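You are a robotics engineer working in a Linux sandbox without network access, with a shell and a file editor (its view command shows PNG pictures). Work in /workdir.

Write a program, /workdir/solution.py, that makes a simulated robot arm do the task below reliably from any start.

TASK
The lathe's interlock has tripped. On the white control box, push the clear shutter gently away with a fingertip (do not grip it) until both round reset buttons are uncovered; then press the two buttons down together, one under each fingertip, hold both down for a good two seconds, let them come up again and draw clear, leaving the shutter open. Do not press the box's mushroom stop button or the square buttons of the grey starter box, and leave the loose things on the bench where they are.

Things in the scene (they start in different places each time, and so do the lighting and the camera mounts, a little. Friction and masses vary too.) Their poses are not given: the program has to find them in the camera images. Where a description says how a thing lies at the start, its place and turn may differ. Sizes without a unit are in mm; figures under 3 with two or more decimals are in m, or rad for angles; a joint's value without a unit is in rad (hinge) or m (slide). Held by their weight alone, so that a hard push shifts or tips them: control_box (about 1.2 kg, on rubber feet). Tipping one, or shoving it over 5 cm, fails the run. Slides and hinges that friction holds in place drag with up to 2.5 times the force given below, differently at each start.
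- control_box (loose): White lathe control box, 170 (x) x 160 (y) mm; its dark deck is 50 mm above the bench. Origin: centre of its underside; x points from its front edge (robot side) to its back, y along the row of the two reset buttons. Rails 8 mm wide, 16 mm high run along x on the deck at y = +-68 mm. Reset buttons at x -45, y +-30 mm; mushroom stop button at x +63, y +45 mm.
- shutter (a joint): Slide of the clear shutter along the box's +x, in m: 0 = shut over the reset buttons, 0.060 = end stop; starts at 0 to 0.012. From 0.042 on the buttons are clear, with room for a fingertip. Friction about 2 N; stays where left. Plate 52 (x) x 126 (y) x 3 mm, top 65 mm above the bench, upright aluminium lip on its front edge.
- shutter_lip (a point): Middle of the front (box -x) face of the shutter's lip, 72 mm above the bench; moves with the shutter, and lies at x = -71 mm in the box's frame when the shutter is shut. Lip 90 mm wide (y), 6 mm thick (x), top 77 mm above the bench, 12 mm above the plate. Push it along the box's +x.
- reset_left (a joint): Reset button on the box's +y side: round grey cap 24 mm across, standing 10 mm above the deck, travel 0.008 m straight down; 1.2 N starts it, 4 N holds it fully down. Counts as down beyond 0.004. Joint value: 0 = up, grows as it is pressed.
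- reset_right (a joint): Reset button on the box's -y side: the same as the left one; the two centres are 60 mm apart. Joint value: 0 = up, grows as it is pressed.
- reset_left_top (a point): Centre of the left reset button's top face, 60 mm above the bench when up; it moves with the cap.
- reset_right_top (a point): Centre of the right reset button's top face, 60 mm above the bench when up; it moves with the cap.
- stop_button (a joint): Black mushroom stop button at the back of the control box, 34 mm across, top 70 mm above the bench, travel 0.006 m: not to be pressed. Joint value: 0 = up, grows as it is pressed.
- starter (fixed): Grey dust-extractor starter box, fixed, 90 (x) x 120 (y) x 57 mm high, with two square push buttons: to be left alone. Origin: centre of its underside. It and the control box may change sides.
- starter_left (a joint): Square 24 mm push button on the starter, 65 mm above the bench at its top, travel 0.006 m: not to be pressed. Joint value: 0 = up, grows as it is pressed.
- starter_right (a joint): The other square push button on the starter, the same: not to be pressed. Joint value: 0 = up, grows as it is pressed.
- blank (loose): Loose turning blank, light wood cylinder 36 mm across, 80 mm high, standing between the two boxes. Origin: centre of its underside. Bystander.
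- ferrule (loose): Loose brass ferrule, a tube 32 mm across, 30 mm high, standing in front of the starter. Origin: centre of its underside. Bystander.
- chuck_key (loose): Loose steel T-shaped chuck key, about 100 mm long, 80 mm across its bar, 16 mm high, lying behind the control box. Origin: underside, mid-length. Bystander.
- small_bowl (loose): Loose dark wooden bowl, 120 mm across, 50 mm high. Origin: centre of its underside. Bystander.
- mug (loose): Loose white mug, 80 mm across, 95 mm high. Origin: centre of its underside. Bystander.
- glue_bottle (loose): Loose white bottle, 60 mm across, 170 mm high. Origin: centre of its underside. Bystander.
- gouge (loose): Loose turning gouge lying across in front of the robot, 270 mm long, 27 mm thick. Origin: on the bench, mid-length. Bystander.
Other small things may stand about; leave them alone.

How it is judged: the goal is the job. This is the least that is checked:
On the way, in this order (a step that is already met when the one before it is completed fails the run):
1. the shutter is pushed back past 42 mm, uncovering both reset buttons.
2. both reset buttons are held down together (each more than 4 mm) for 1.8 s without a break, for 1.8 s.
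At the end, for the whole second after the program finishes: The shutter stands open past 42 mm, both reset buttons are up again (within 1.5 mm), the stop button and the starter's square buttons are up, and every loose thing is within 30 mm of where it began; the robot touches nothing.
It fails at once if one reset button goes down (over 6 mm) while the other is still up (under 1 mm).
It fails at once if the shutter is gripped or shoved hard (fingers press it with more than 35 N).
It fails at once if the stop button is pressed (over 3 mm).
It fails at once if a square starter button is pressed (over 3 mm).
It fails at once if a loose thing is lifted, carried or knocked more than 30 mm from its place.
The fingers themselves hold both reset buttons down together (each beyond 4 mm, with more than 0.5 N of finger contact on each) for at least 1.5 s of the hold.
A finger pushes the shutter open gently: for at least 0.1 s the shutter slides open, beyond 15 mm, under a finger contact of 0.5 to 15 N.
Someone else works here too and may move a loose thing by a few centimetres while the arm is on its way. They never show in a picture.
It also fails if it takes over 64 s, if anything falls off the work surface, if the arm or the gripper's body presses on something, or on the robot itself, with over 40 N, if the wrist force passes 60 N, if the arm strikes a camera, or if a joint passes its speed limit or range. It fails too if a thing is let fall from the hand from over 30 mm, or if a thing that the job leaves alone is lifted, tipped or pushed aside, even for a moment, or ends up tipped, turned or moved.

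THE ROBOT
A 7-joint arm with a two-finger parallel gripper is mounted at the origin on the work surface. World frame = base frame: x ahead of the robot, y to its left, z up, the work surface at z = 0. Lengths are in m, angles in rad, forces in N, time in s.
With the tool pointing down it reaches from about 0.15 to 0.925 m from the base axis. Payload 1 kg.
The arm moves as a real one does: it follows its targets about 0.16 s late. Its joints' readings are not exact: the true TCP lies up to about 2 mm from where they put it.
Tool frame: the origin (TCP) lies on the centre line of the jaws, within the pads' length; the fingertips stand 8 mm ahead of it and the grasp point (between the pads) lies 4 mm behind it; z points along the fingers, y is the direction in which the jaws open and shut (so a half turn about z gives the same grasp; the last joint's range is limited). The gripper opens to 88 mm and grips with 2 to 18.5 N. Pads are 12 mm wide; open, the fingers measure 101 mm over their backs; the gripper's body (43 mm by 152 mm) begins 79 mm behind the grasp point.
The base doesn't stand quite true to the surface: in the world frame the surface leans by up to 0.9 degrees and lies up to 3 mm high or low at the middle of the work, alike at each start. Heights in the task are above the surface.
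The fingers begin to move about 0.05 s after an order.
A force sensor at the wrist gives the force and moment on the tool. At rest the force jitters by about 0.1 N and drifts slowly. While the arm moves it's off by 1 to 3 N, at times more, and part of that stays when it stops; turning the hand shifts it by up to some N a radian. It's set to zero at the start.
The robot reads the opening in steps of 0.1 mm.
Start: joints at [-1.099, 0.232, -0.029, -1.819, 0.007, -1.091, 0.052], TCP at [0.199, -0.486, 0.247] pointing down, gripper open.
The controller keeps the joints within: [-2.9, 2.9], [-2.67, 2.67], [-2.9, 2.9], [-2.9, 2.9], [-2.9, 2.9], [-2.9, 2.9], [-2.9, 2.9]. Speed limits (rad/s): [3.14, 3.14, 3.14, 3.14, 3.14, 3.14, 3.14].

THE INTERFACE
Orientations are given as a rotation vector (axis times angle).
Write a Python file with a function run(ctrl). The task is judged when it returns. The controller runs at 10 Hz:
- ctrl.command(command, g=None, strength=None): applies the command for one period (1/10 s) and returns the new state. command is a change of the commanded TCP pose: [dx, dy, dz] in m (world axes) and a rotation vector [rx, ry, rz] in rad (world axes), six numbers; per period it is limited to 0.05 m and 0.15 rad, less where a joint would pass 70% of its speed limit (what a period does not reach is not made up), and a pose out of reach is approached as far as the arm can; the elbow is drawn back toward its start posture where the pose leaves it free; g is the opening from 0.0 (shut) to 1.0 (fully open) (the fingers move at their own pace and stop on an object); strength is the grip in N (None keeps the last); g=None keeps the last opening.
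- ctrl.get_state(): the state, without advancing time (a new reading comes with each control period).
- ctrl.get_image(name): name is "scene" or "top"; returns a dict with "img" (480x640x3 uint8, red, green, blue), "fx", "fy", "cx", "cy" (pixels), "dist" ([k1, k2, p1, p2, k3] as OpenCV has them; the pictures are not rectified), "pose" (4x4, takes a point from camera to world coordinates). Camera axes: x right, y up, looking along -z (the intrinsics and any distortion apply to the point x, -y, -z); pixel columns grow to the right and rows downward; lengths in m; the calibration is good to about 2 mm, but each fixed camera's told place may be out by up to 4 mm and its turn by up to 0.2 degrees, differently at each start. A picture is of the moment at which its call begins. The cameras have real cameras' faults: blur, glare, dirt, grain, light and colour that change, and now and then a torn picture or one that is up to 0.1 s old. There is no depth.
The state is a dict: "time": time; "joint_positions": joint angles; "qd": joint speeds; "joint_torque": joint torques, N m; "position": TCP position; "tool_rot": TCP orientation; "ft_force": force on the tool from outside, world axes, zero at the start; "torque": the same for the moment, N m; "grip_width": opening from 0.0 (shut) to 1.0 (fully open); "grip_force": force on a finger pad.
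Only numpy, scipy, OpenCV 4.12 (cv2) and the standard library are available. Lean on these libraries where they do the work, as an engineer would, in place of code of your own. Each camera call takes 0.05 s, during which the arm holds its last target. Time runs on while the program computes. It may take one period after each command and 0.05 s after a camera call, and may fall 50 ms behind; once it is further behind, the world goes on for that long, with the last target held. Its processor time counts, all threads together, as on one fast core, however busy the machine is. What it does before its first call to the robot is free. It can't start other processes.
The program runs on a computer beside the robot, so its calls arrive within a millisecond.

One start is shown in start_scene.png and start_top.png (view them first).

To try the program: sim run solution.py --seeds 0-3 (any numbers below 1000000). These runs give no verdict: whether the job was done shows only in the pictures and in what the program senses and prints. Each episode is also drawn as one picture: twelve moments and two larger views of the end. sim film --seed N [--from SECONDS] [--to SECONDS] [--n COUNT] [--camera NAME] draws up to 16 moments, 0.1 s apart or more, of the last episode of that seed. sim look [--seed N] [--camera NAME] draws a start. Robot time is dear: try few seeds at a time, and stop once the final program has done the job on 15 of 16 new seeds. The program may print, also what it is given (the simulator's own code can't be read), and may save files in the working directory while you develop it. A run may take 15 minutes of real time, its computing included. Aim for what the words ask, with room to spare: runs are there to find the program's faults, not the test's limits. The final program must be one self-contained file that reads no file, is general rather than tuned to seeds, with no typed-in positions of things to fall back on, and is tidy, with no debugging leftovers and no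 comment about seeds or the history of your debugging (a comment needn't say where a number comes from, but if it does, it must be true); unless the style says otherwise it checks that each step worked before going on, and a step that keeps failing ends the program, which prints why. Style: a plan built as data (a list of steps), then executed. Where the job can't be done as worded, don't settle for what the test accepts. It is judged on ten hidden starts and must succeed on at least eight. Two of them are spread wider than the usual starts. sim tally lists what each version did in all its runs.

View /workdir/start_scene.png

View /workdir/start_top.png

```bash
cd /workdir; ls -la; sim --help; sim run --help; nproc; python3 -c "import cv2,scipy;print(cv2.__version__,scipy.__version__)"; python3 -c "import matplotlib"
```

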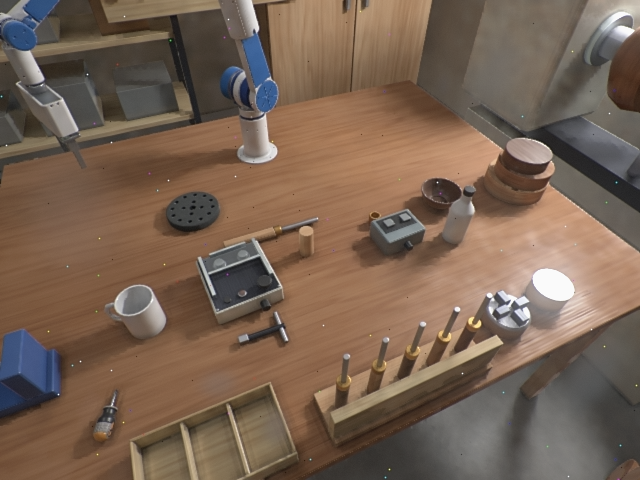

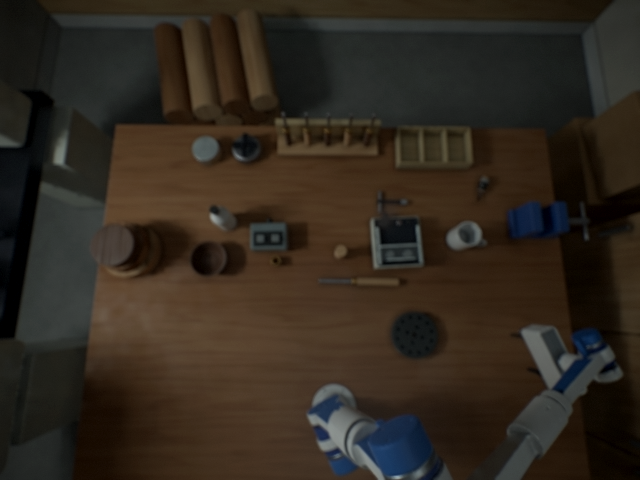

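```text
total 712
drwxr-xr-x  3 agent agent   4096 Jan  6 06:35 .
drwxr-xr-x 23 root  root    4096 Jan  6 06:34 ..
drwxr-xr-x  2 agent agent   4096 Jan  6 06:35 pics
-rw-r--r--  1 agent agent 397508 Jan  1  1970 start_scene.png
-rw-r--r--  1 agent agent 314714 Jan  1  1970 start_top.png
usage: sim [-h] {run,look,film,tally} ...

positional arguments:
  {run,look,film,tally}

options:
  -h, --help            show this help message and exit
usage: sim run [-h] [--seeds SEEDS] [--film] program

positional arguments:
  program

options:
  -h, --help     show this help message and exit
  --seeds SEEDS
  --film
4
4.12.0 1.16.1
Traceback (most recent call last):
  File "<string>", line 1, in <module>
    import matplotlib
ModuleNotFoundError: No module named 'matplotlib'
```

```bash
cd /workdir; sim look --help; sim film --help; mkdir -p data; cat > cap.py <<'E'
import numpy as np, pickle, time, os
def run(ctrl):
    out={'scene':[],'top':[]}
    for i in range(5):
        for n in out: out[n].append(ctrl.get_image(n))
    print(ctrl.get_state())
    for n in out: print({k:v for k,v in out[n][0].items() if k!='img'})
    k=len(os.listdir('/workdir/data'))
    pickle.dump(out,open('/workdir/data/c%d_%d.pkl'%(k,os.getpid()),'wb'))
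E
time sim run cap.py --seeds 0-1; ls -la data pics
```

```text
usage: sim look [-h] [--seed SEED] [--camera CAMERA]

options:
  -h, --help       show this help message and exit
  --seed SEED
  --camera CAMERA
usage: sim film [-h] [--seed SEED] [--from START] [--to STOP] [--n N]
                [--camera CAMERA]

options:
  -h, --help       show this help message and exit
  --seed SEED
  --from START
  --to STOP
  --n N
  --camera CAMERA
seed 0: ran (1.8 s)
  peaks (forces smoothed over 0.04 s; joint_speed as a share of its limit): {'wrist_N': 0.01, 'joint_speed': 0.0}
  printed:
    {'time': 0.5, 'joint_positions': array([-1.09848716,  0.23215788, -0.02861445, -1.82031889,  0.00760602,
           -1.09103893,  0.05210125]), 'qd': array([-3.13061040e-04, -5.97843999e-04,  5.37460048e-04, -8.15117981e-05,
            6.13993501e-05,  5.21635635e-04,  1.26949392e-03]), 'joint_torque': array([-1.77446086e-01, -1.08202462e+01, -4.42439840e-01,  5.85129794e+00,
           -2.29566632e-01,  2.71025524e-02,  5.55328306e-03]), 'position': array([ 0.19890179, -0.48532587,  0.24578067]), 'tool_rot': array([-2.60787525e+00,  1.74981855e+00,  2.32545879e-03]), 'ft_force': array([ 0.01595157, -0.05920351,  0.0061058 ]), 'torque': array([-0.00781098,  0.00100936,  0.01732014]), 'grip_force': 0.0, 'grip_width': 1.0005447117566952}
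    {'fx': 392.82, 'fy': 392.22, 'cx': 321.86, 'cy': 243.25, 'dist': array([-0.05363,  0.0599 ,  0.00045,  0.00134, -0.0205 ]), 'pose': array([[ 0.4651106 , -0.6615951 ,  0.58818709,  1.11439304],
           [ 0.88507504,  0.33422524, -0.32393774, -0.29806404],
           [ 0.01772865,  0.67125659,  0.74101302,  0.80667213],
           [ 0.        ,  0.        ,  0.        ,  1.        ]])}
    {'fx': 348.11999999999995, 'fy': 348.11999999999995, 'cx': 328.35999999999996, 'cy': 240.66, 'dist': array([0., 0., 0., 0., 0.]), 'pose': array([[-5.82590809e-03,  9.78600037e-01, -2.05689150e-01,
             3.02145985e-01],
           [-9.99930713e-01, -7.80504864e-03, -8.81192057e-03,
             9.50147117e-04],
           [-1.02287596e-02,  2.05623562e-01,  9.78577704e-01,
             1.18948052e+00],
           [ 0.00000000e+00,  0.00000000e+00,  0.00000000e+00,
             1.00000000e+00]])}
seed 1: ran (1.8 s)
  peaks (forces smoothed over 0.04 s; joint_speed as a share of its limit): {'wrist_N': 0.01, 'joint_speed': 0.0}
  printed:
    {'time': 0.5, 'joint_positions': array([-1.09848733,  0.23215959, -0.02861749, -1.82031595,  0.00760619,
           -1.09103641,  0.05209548]), 'qd': array([-3.27226243e-04,  1.02923808e-03,  2.62640409e-04, -2.33108202e-04,
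           -6.79468657e-05,  2.61705484e-04,  1.76972880e-04]), 'joint_torque': array([-1.65282464e-01, -1.08081817e+01, -4.56381869e-01,  5.89311912e+00,
           -2.55790308e-01,  2.84529247e-02,  1.07826030e-03]), 'position': array([ 0.19890118, -0.48532826,  0.24578104]), 'tool_rot': array([-2.60787954e+00,  1.74981654e+00,  2.32083138e-03]), 'ft_force': array([ 0.16860382, -0.07427116,  0.21518345]), 'torque': array([-0.00585687,  0.0019867 , -0.00036189]), 'grip_force': 0.0, 'grip_width': 1.0005447117566952}
    {'fx': 392.82, 'fy': 392.22, 'cx': 321.86, 'cy': 243.25, 'dist': array([-0.05363,  0.0599 ,  0.00045,  0.00134, -0.0205 ]), 'pose': array([[ 0.49566063, -0.62966428,  0.59820016,  1.11665026],
           [ 0.86824528,  0.34203127, -0.35939498, -0.31962256],
           [ 0.02169502,  0.69752241,  0.71623447,  0.76997018],
           [ 0.        ,  0.        ,  0.        ,  1.        ]])}
    {'fx': 348.11999999999995, 'fy': 348.11999999999995, 'cx': 328.35999999999996, 'cy': 240.66, 'dist': array([0., 0., 0., 0., 0.]), 'pose': array([[-0.0412205 ,  0.97607833, -0.21347591,  0.2869099 ],
           [-0.99894102, -0.04463063, -0.01117759,  0.01049578],
           [-0.02043776,  0.21278909,  0.97688438,  1.21210809],
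           [ 0.        ,  0.        ,  0.        ,  1.        ]])}
2 run
data:
total 18016
drwxr-xr-x 2 agent agent    4096 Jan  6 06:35 .
drwxr-xr-x 4 agent agent    4096 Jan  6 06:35 ..
-rw-r--r-- 1 agent agent 9219526 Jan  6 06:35 c0_894.pkl
-rw-r--r-- 1 agent agent 9219526 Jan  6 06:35 c1_895.pkl

pics:
total 8
drwxr-xr-x 2 agent agent 4096 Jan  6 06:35 .
drwxr-xr-x 4 agent agent 4096 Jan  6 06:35 ..

real	0m18.534s
user	0m0.045s
sys	0m0.008s
```

```bash
cd /workdir; mv data/c0_* data/s0.pkl; mv data/c1_* data/s1.pkl; sed -i '/print/d' cap.py; for s in 2 3 4 5 6 7 8 9 10 11; do sim run cap.py --seeds $s >/dev/null; mv data/c* data/s$s.pkl; done; ls data
cat > view.py <<'E'
import pickle,cv2,numpy as np
for n in ['scene','top']:
    ims=[pickle.load(open(f'data/s{s}.pkl','rb'))[n][0]['img'][...,::-1] for s in range(12)]
    cv2.imwrite(f'all_{n}.png',np.vstack([np.hstack(ims[i:i+3]) for i in range(0,12,3)]))
E
python3 view.py
```

View /workdir/all_scene.png

View /workdir/all_top.png

```text
s0.pkl
s1.pkl
s10.pkl
s11.pkl
s2.pkl
s3.pkl
s4.pkl
s5.pkl
s6.pkl
s7.pkl
s8.pkl
s9.pkl
```

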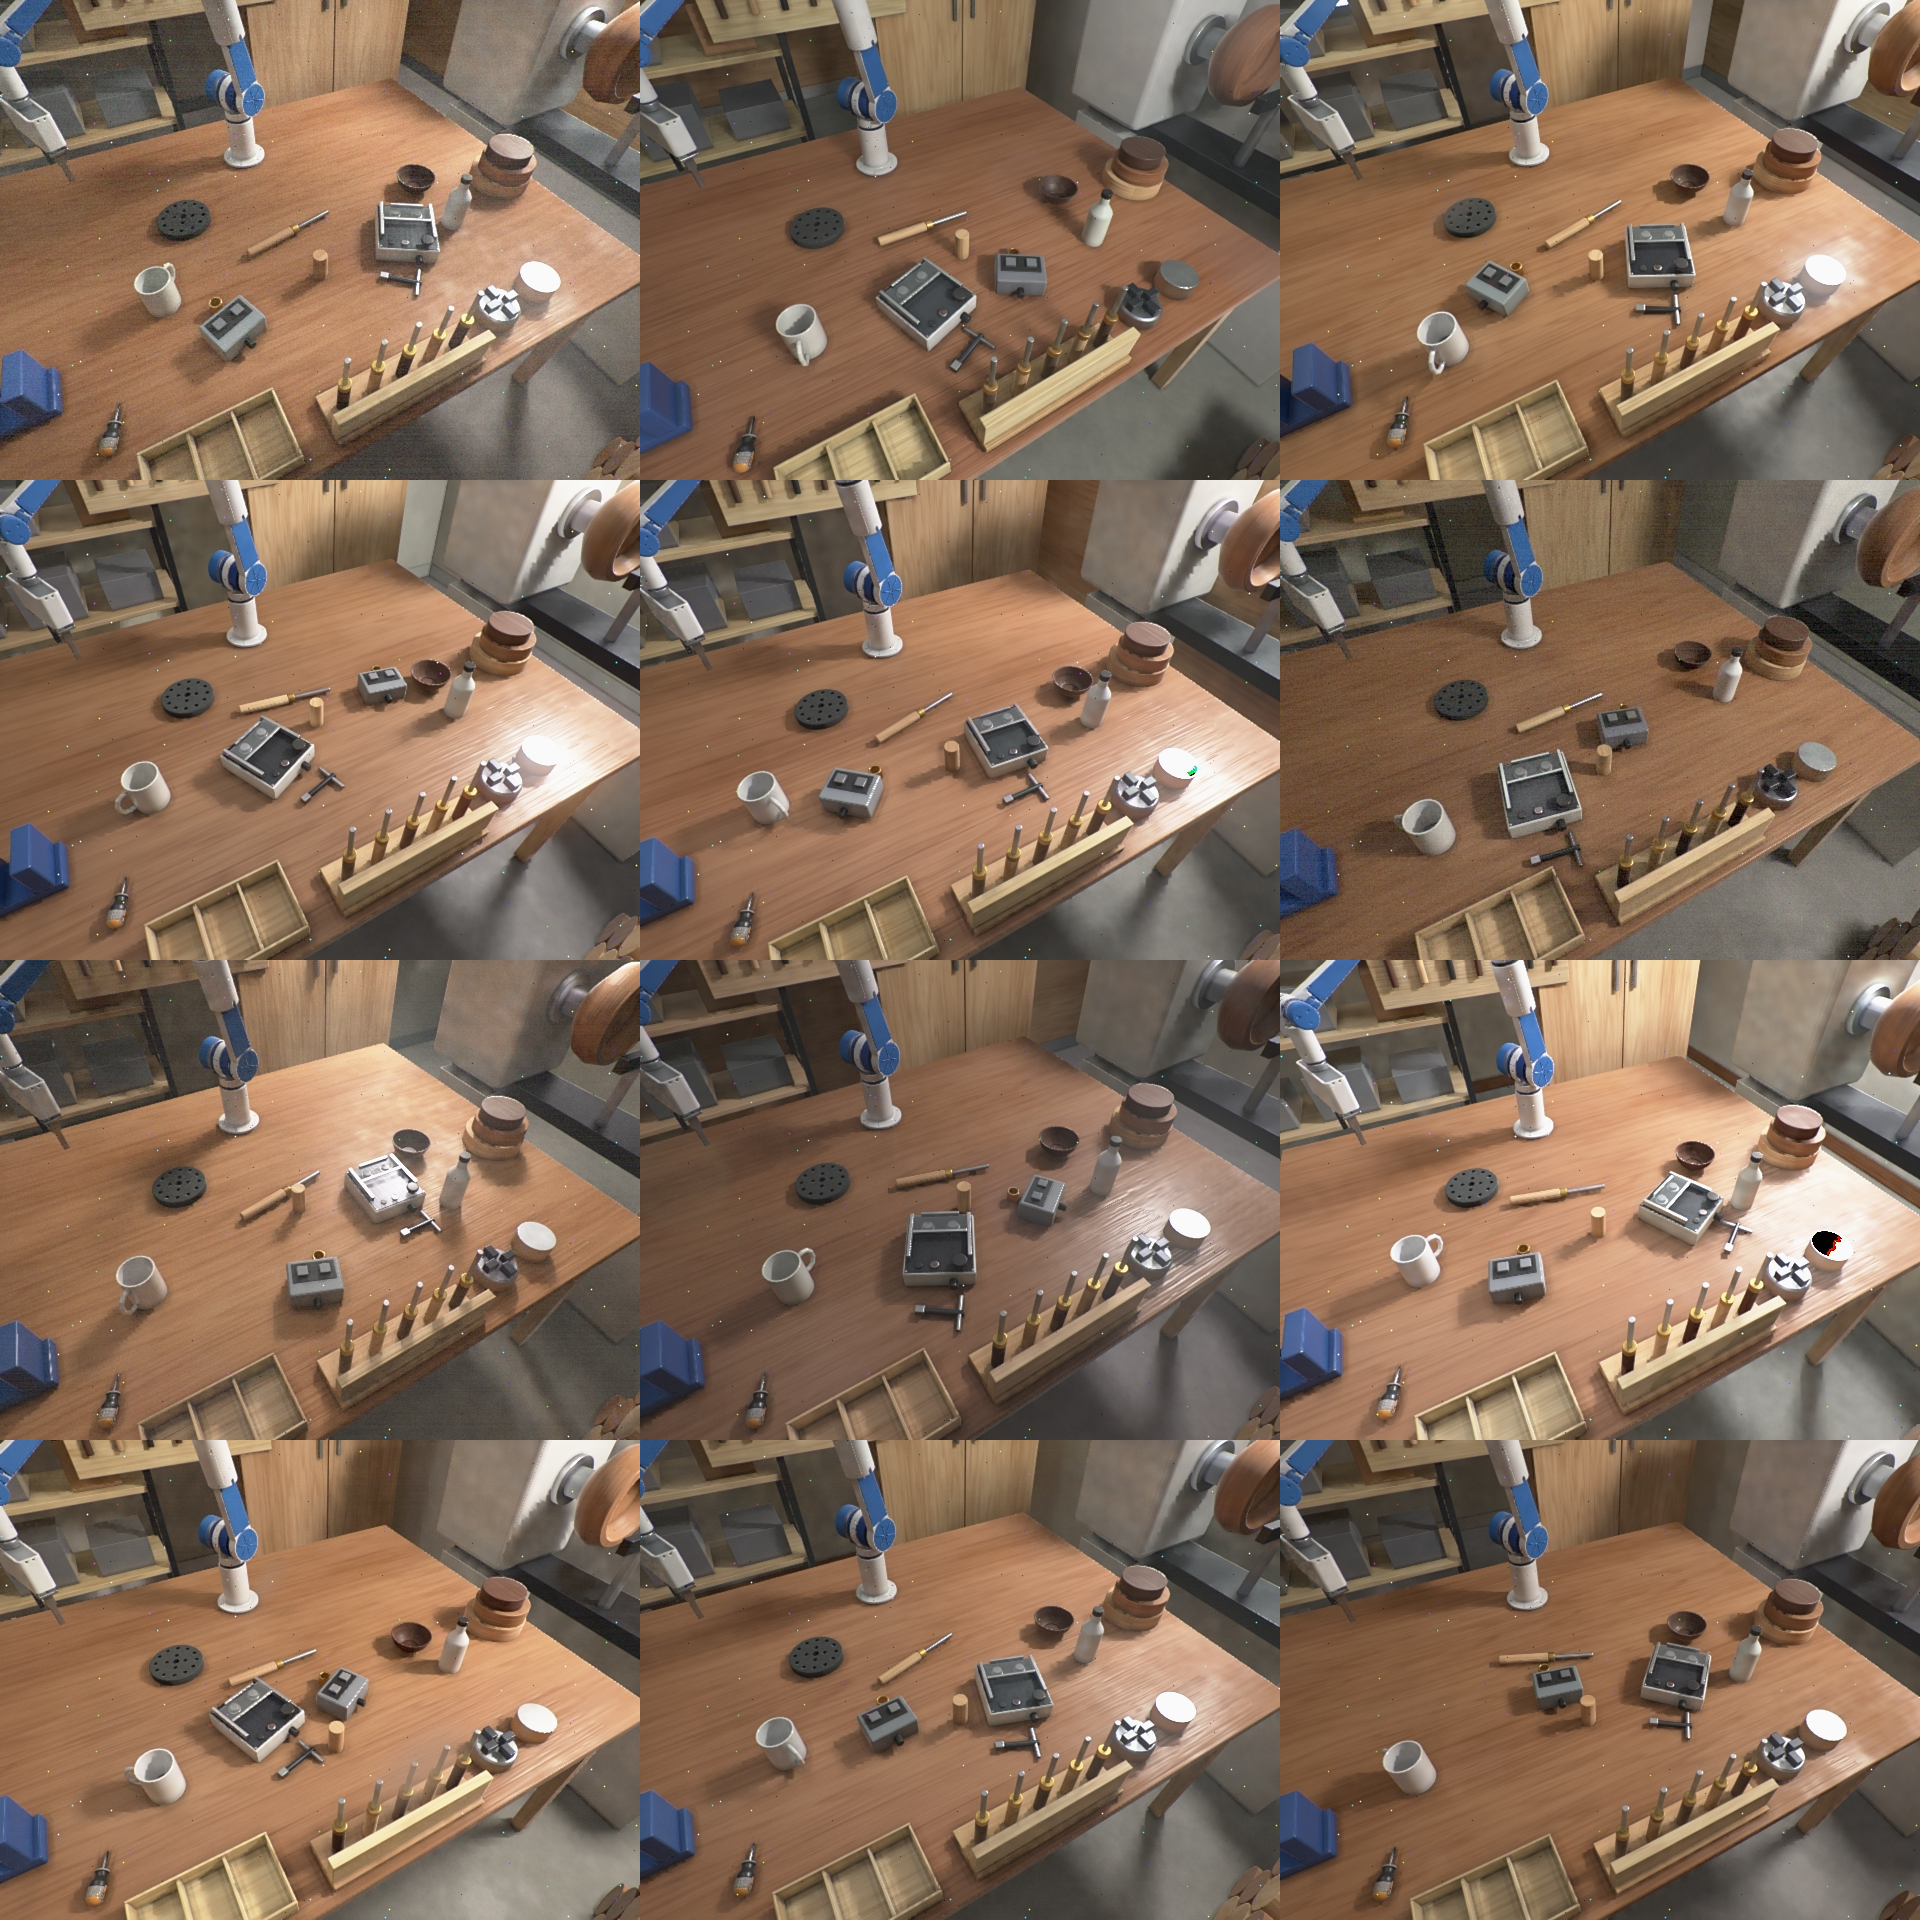

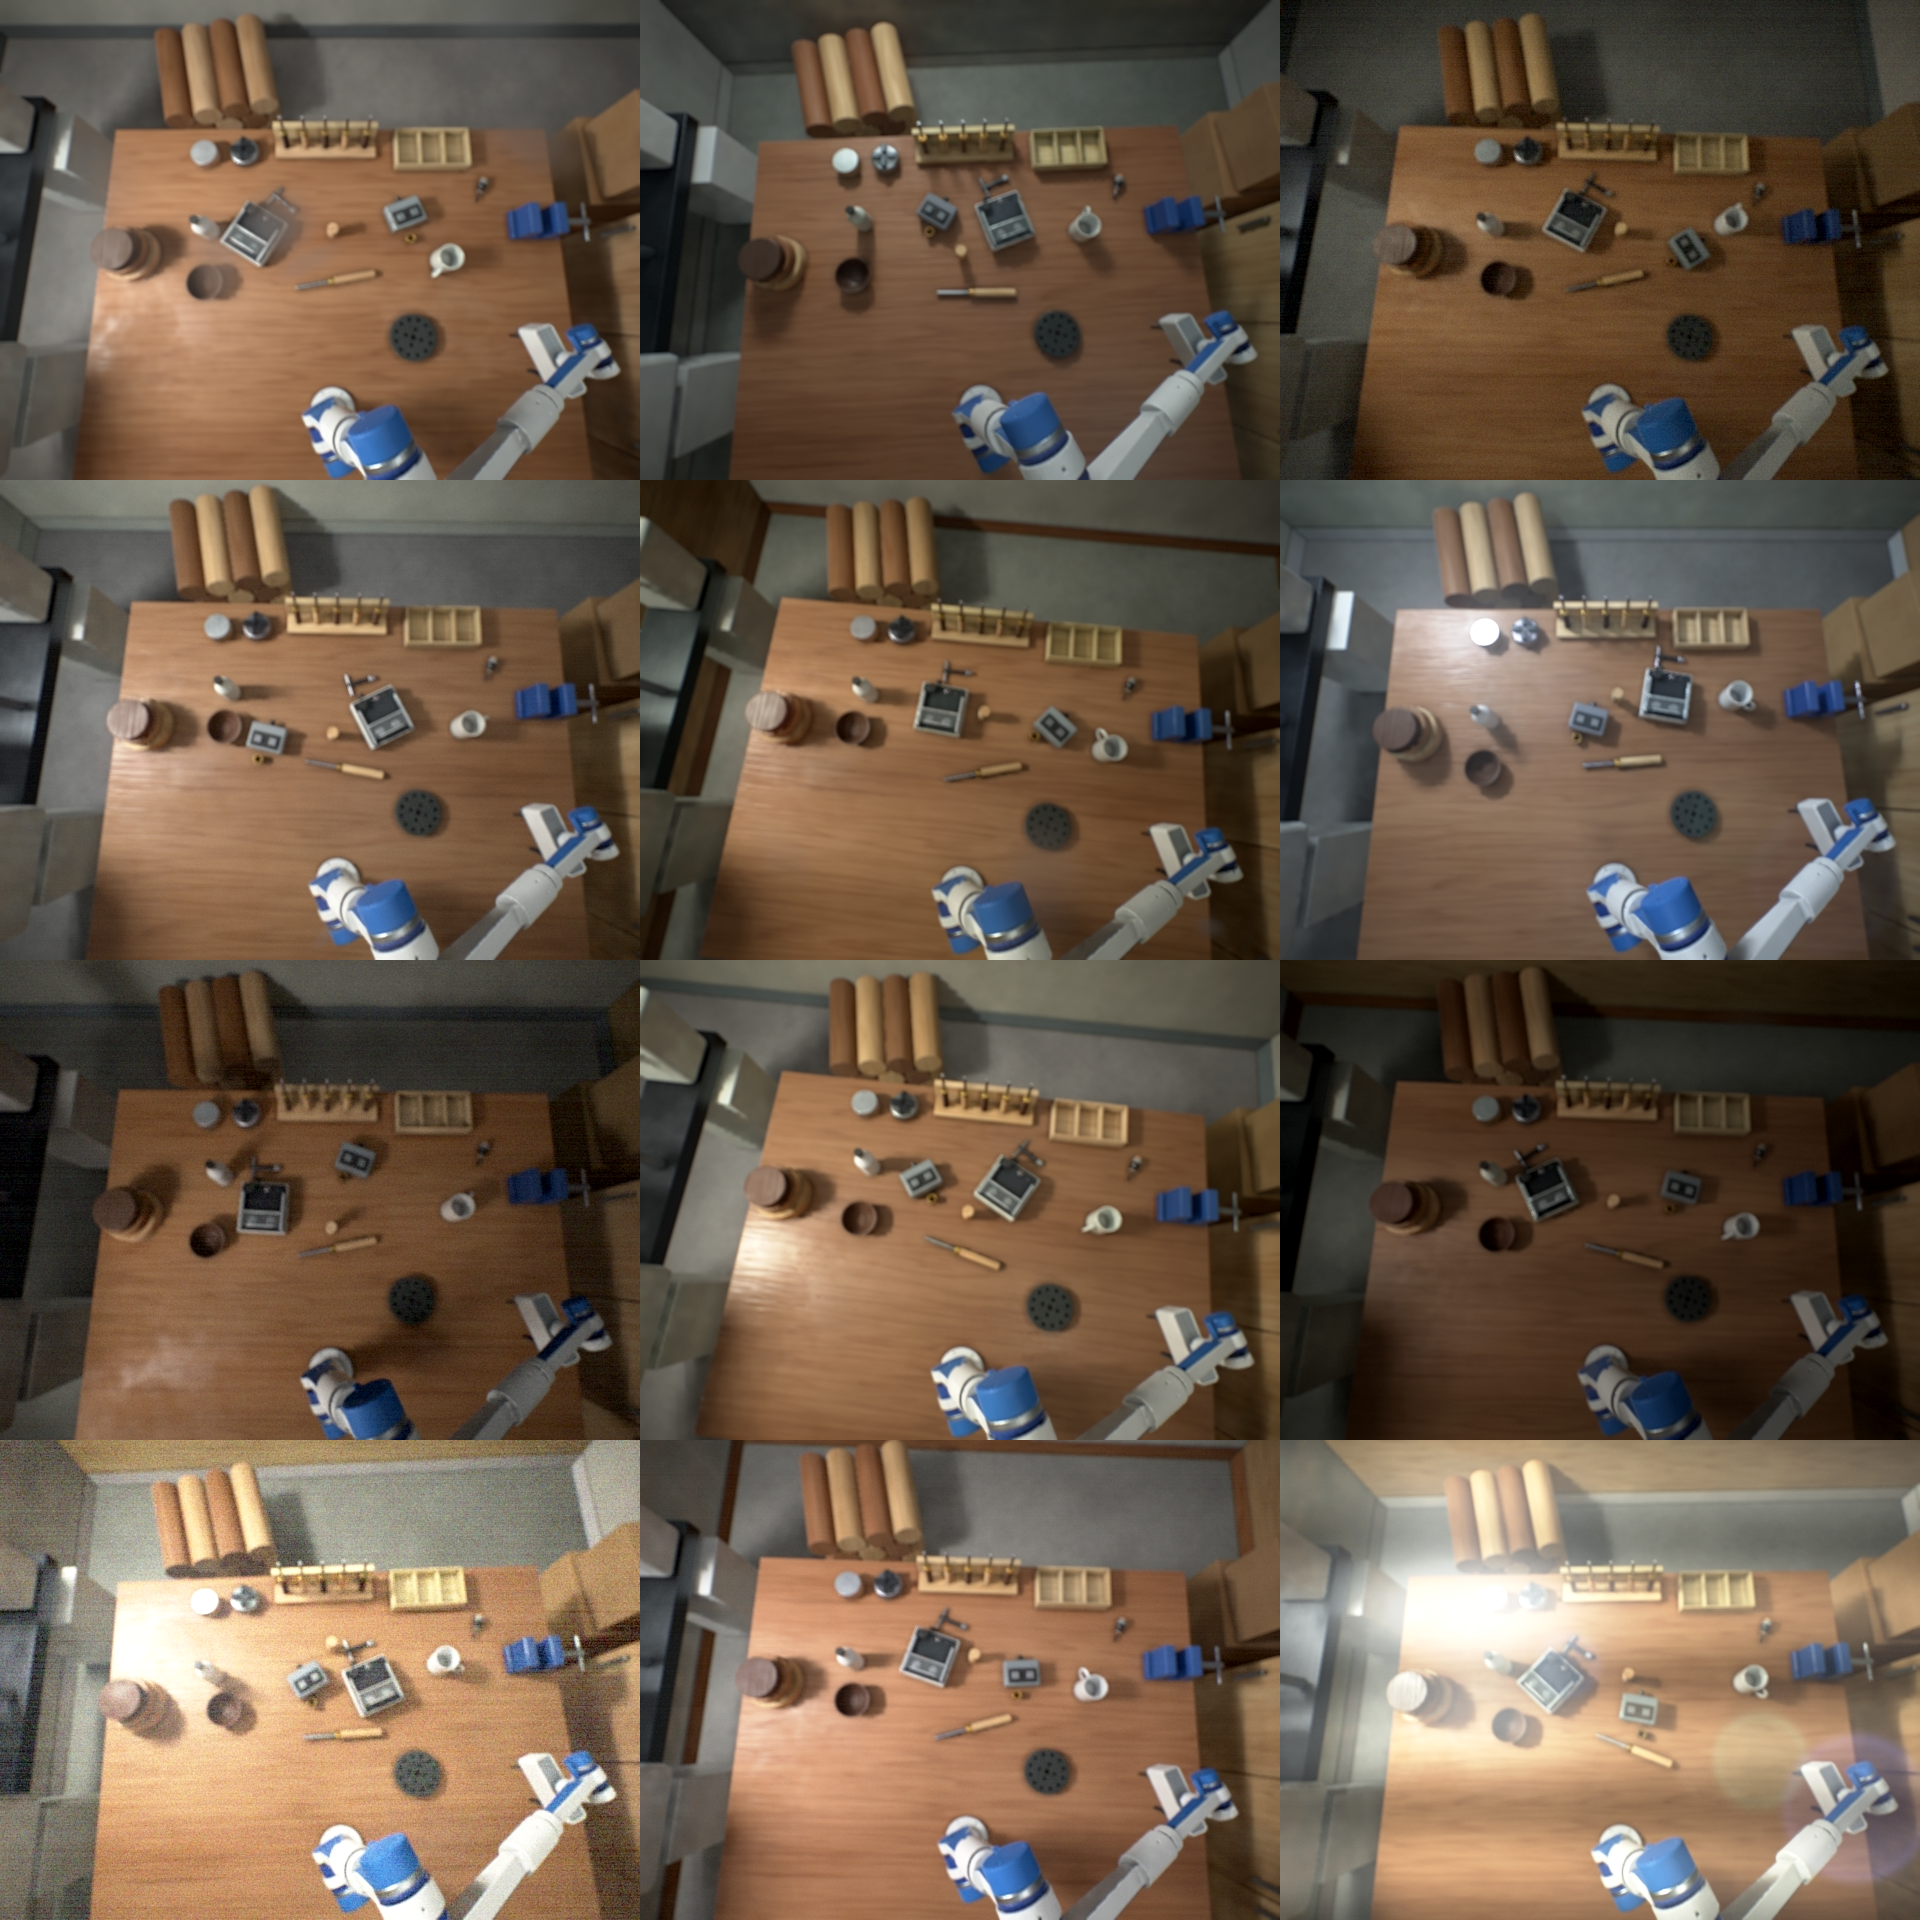

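```bash
cd /workdir; cat > view2.py <<'E'
import pickle,cv2,numpy as np
S=[(407,232),(286,303),(380,256),(267,277),(366,261),(259,314),(385,228),(299,290),(401,249),(257,279),(374,250),(397,236)]
T=[(254,233),(364,220),(295,220),(382,237),(302,229),(387,217),(264,247),(367,228),(267,229),(374,245),(292,216),(271,241)]
for n,C,h in [('scene',S,60),('top',T,45)]:
    ims=[]
    for s in range(12):
        d=pickle.load(open(f'data/s{s}.pkl','rb'))[n]
        im=np.median([f['img'] for f in d],0).astype(np.uint8)[...,::-1]
        x,y=C[s]; c=im[y-h:y+h,x-h:x+h]
        c=cv2.normalize(c,None,0,255,cv2.NORM_MINMAX)
        ims.append(cv2.resize(c,(480,480),interpolation=cv2.INTER_CUBIC))
    cv2.imwrite(f'z_{n}.png',np.vstack([np.hstack(ims[i:i+4]) for i in range(0,12,4)]))
E
python3 view2.py
```

View /workdir/z_scene.png

View /workdir/z_top.png

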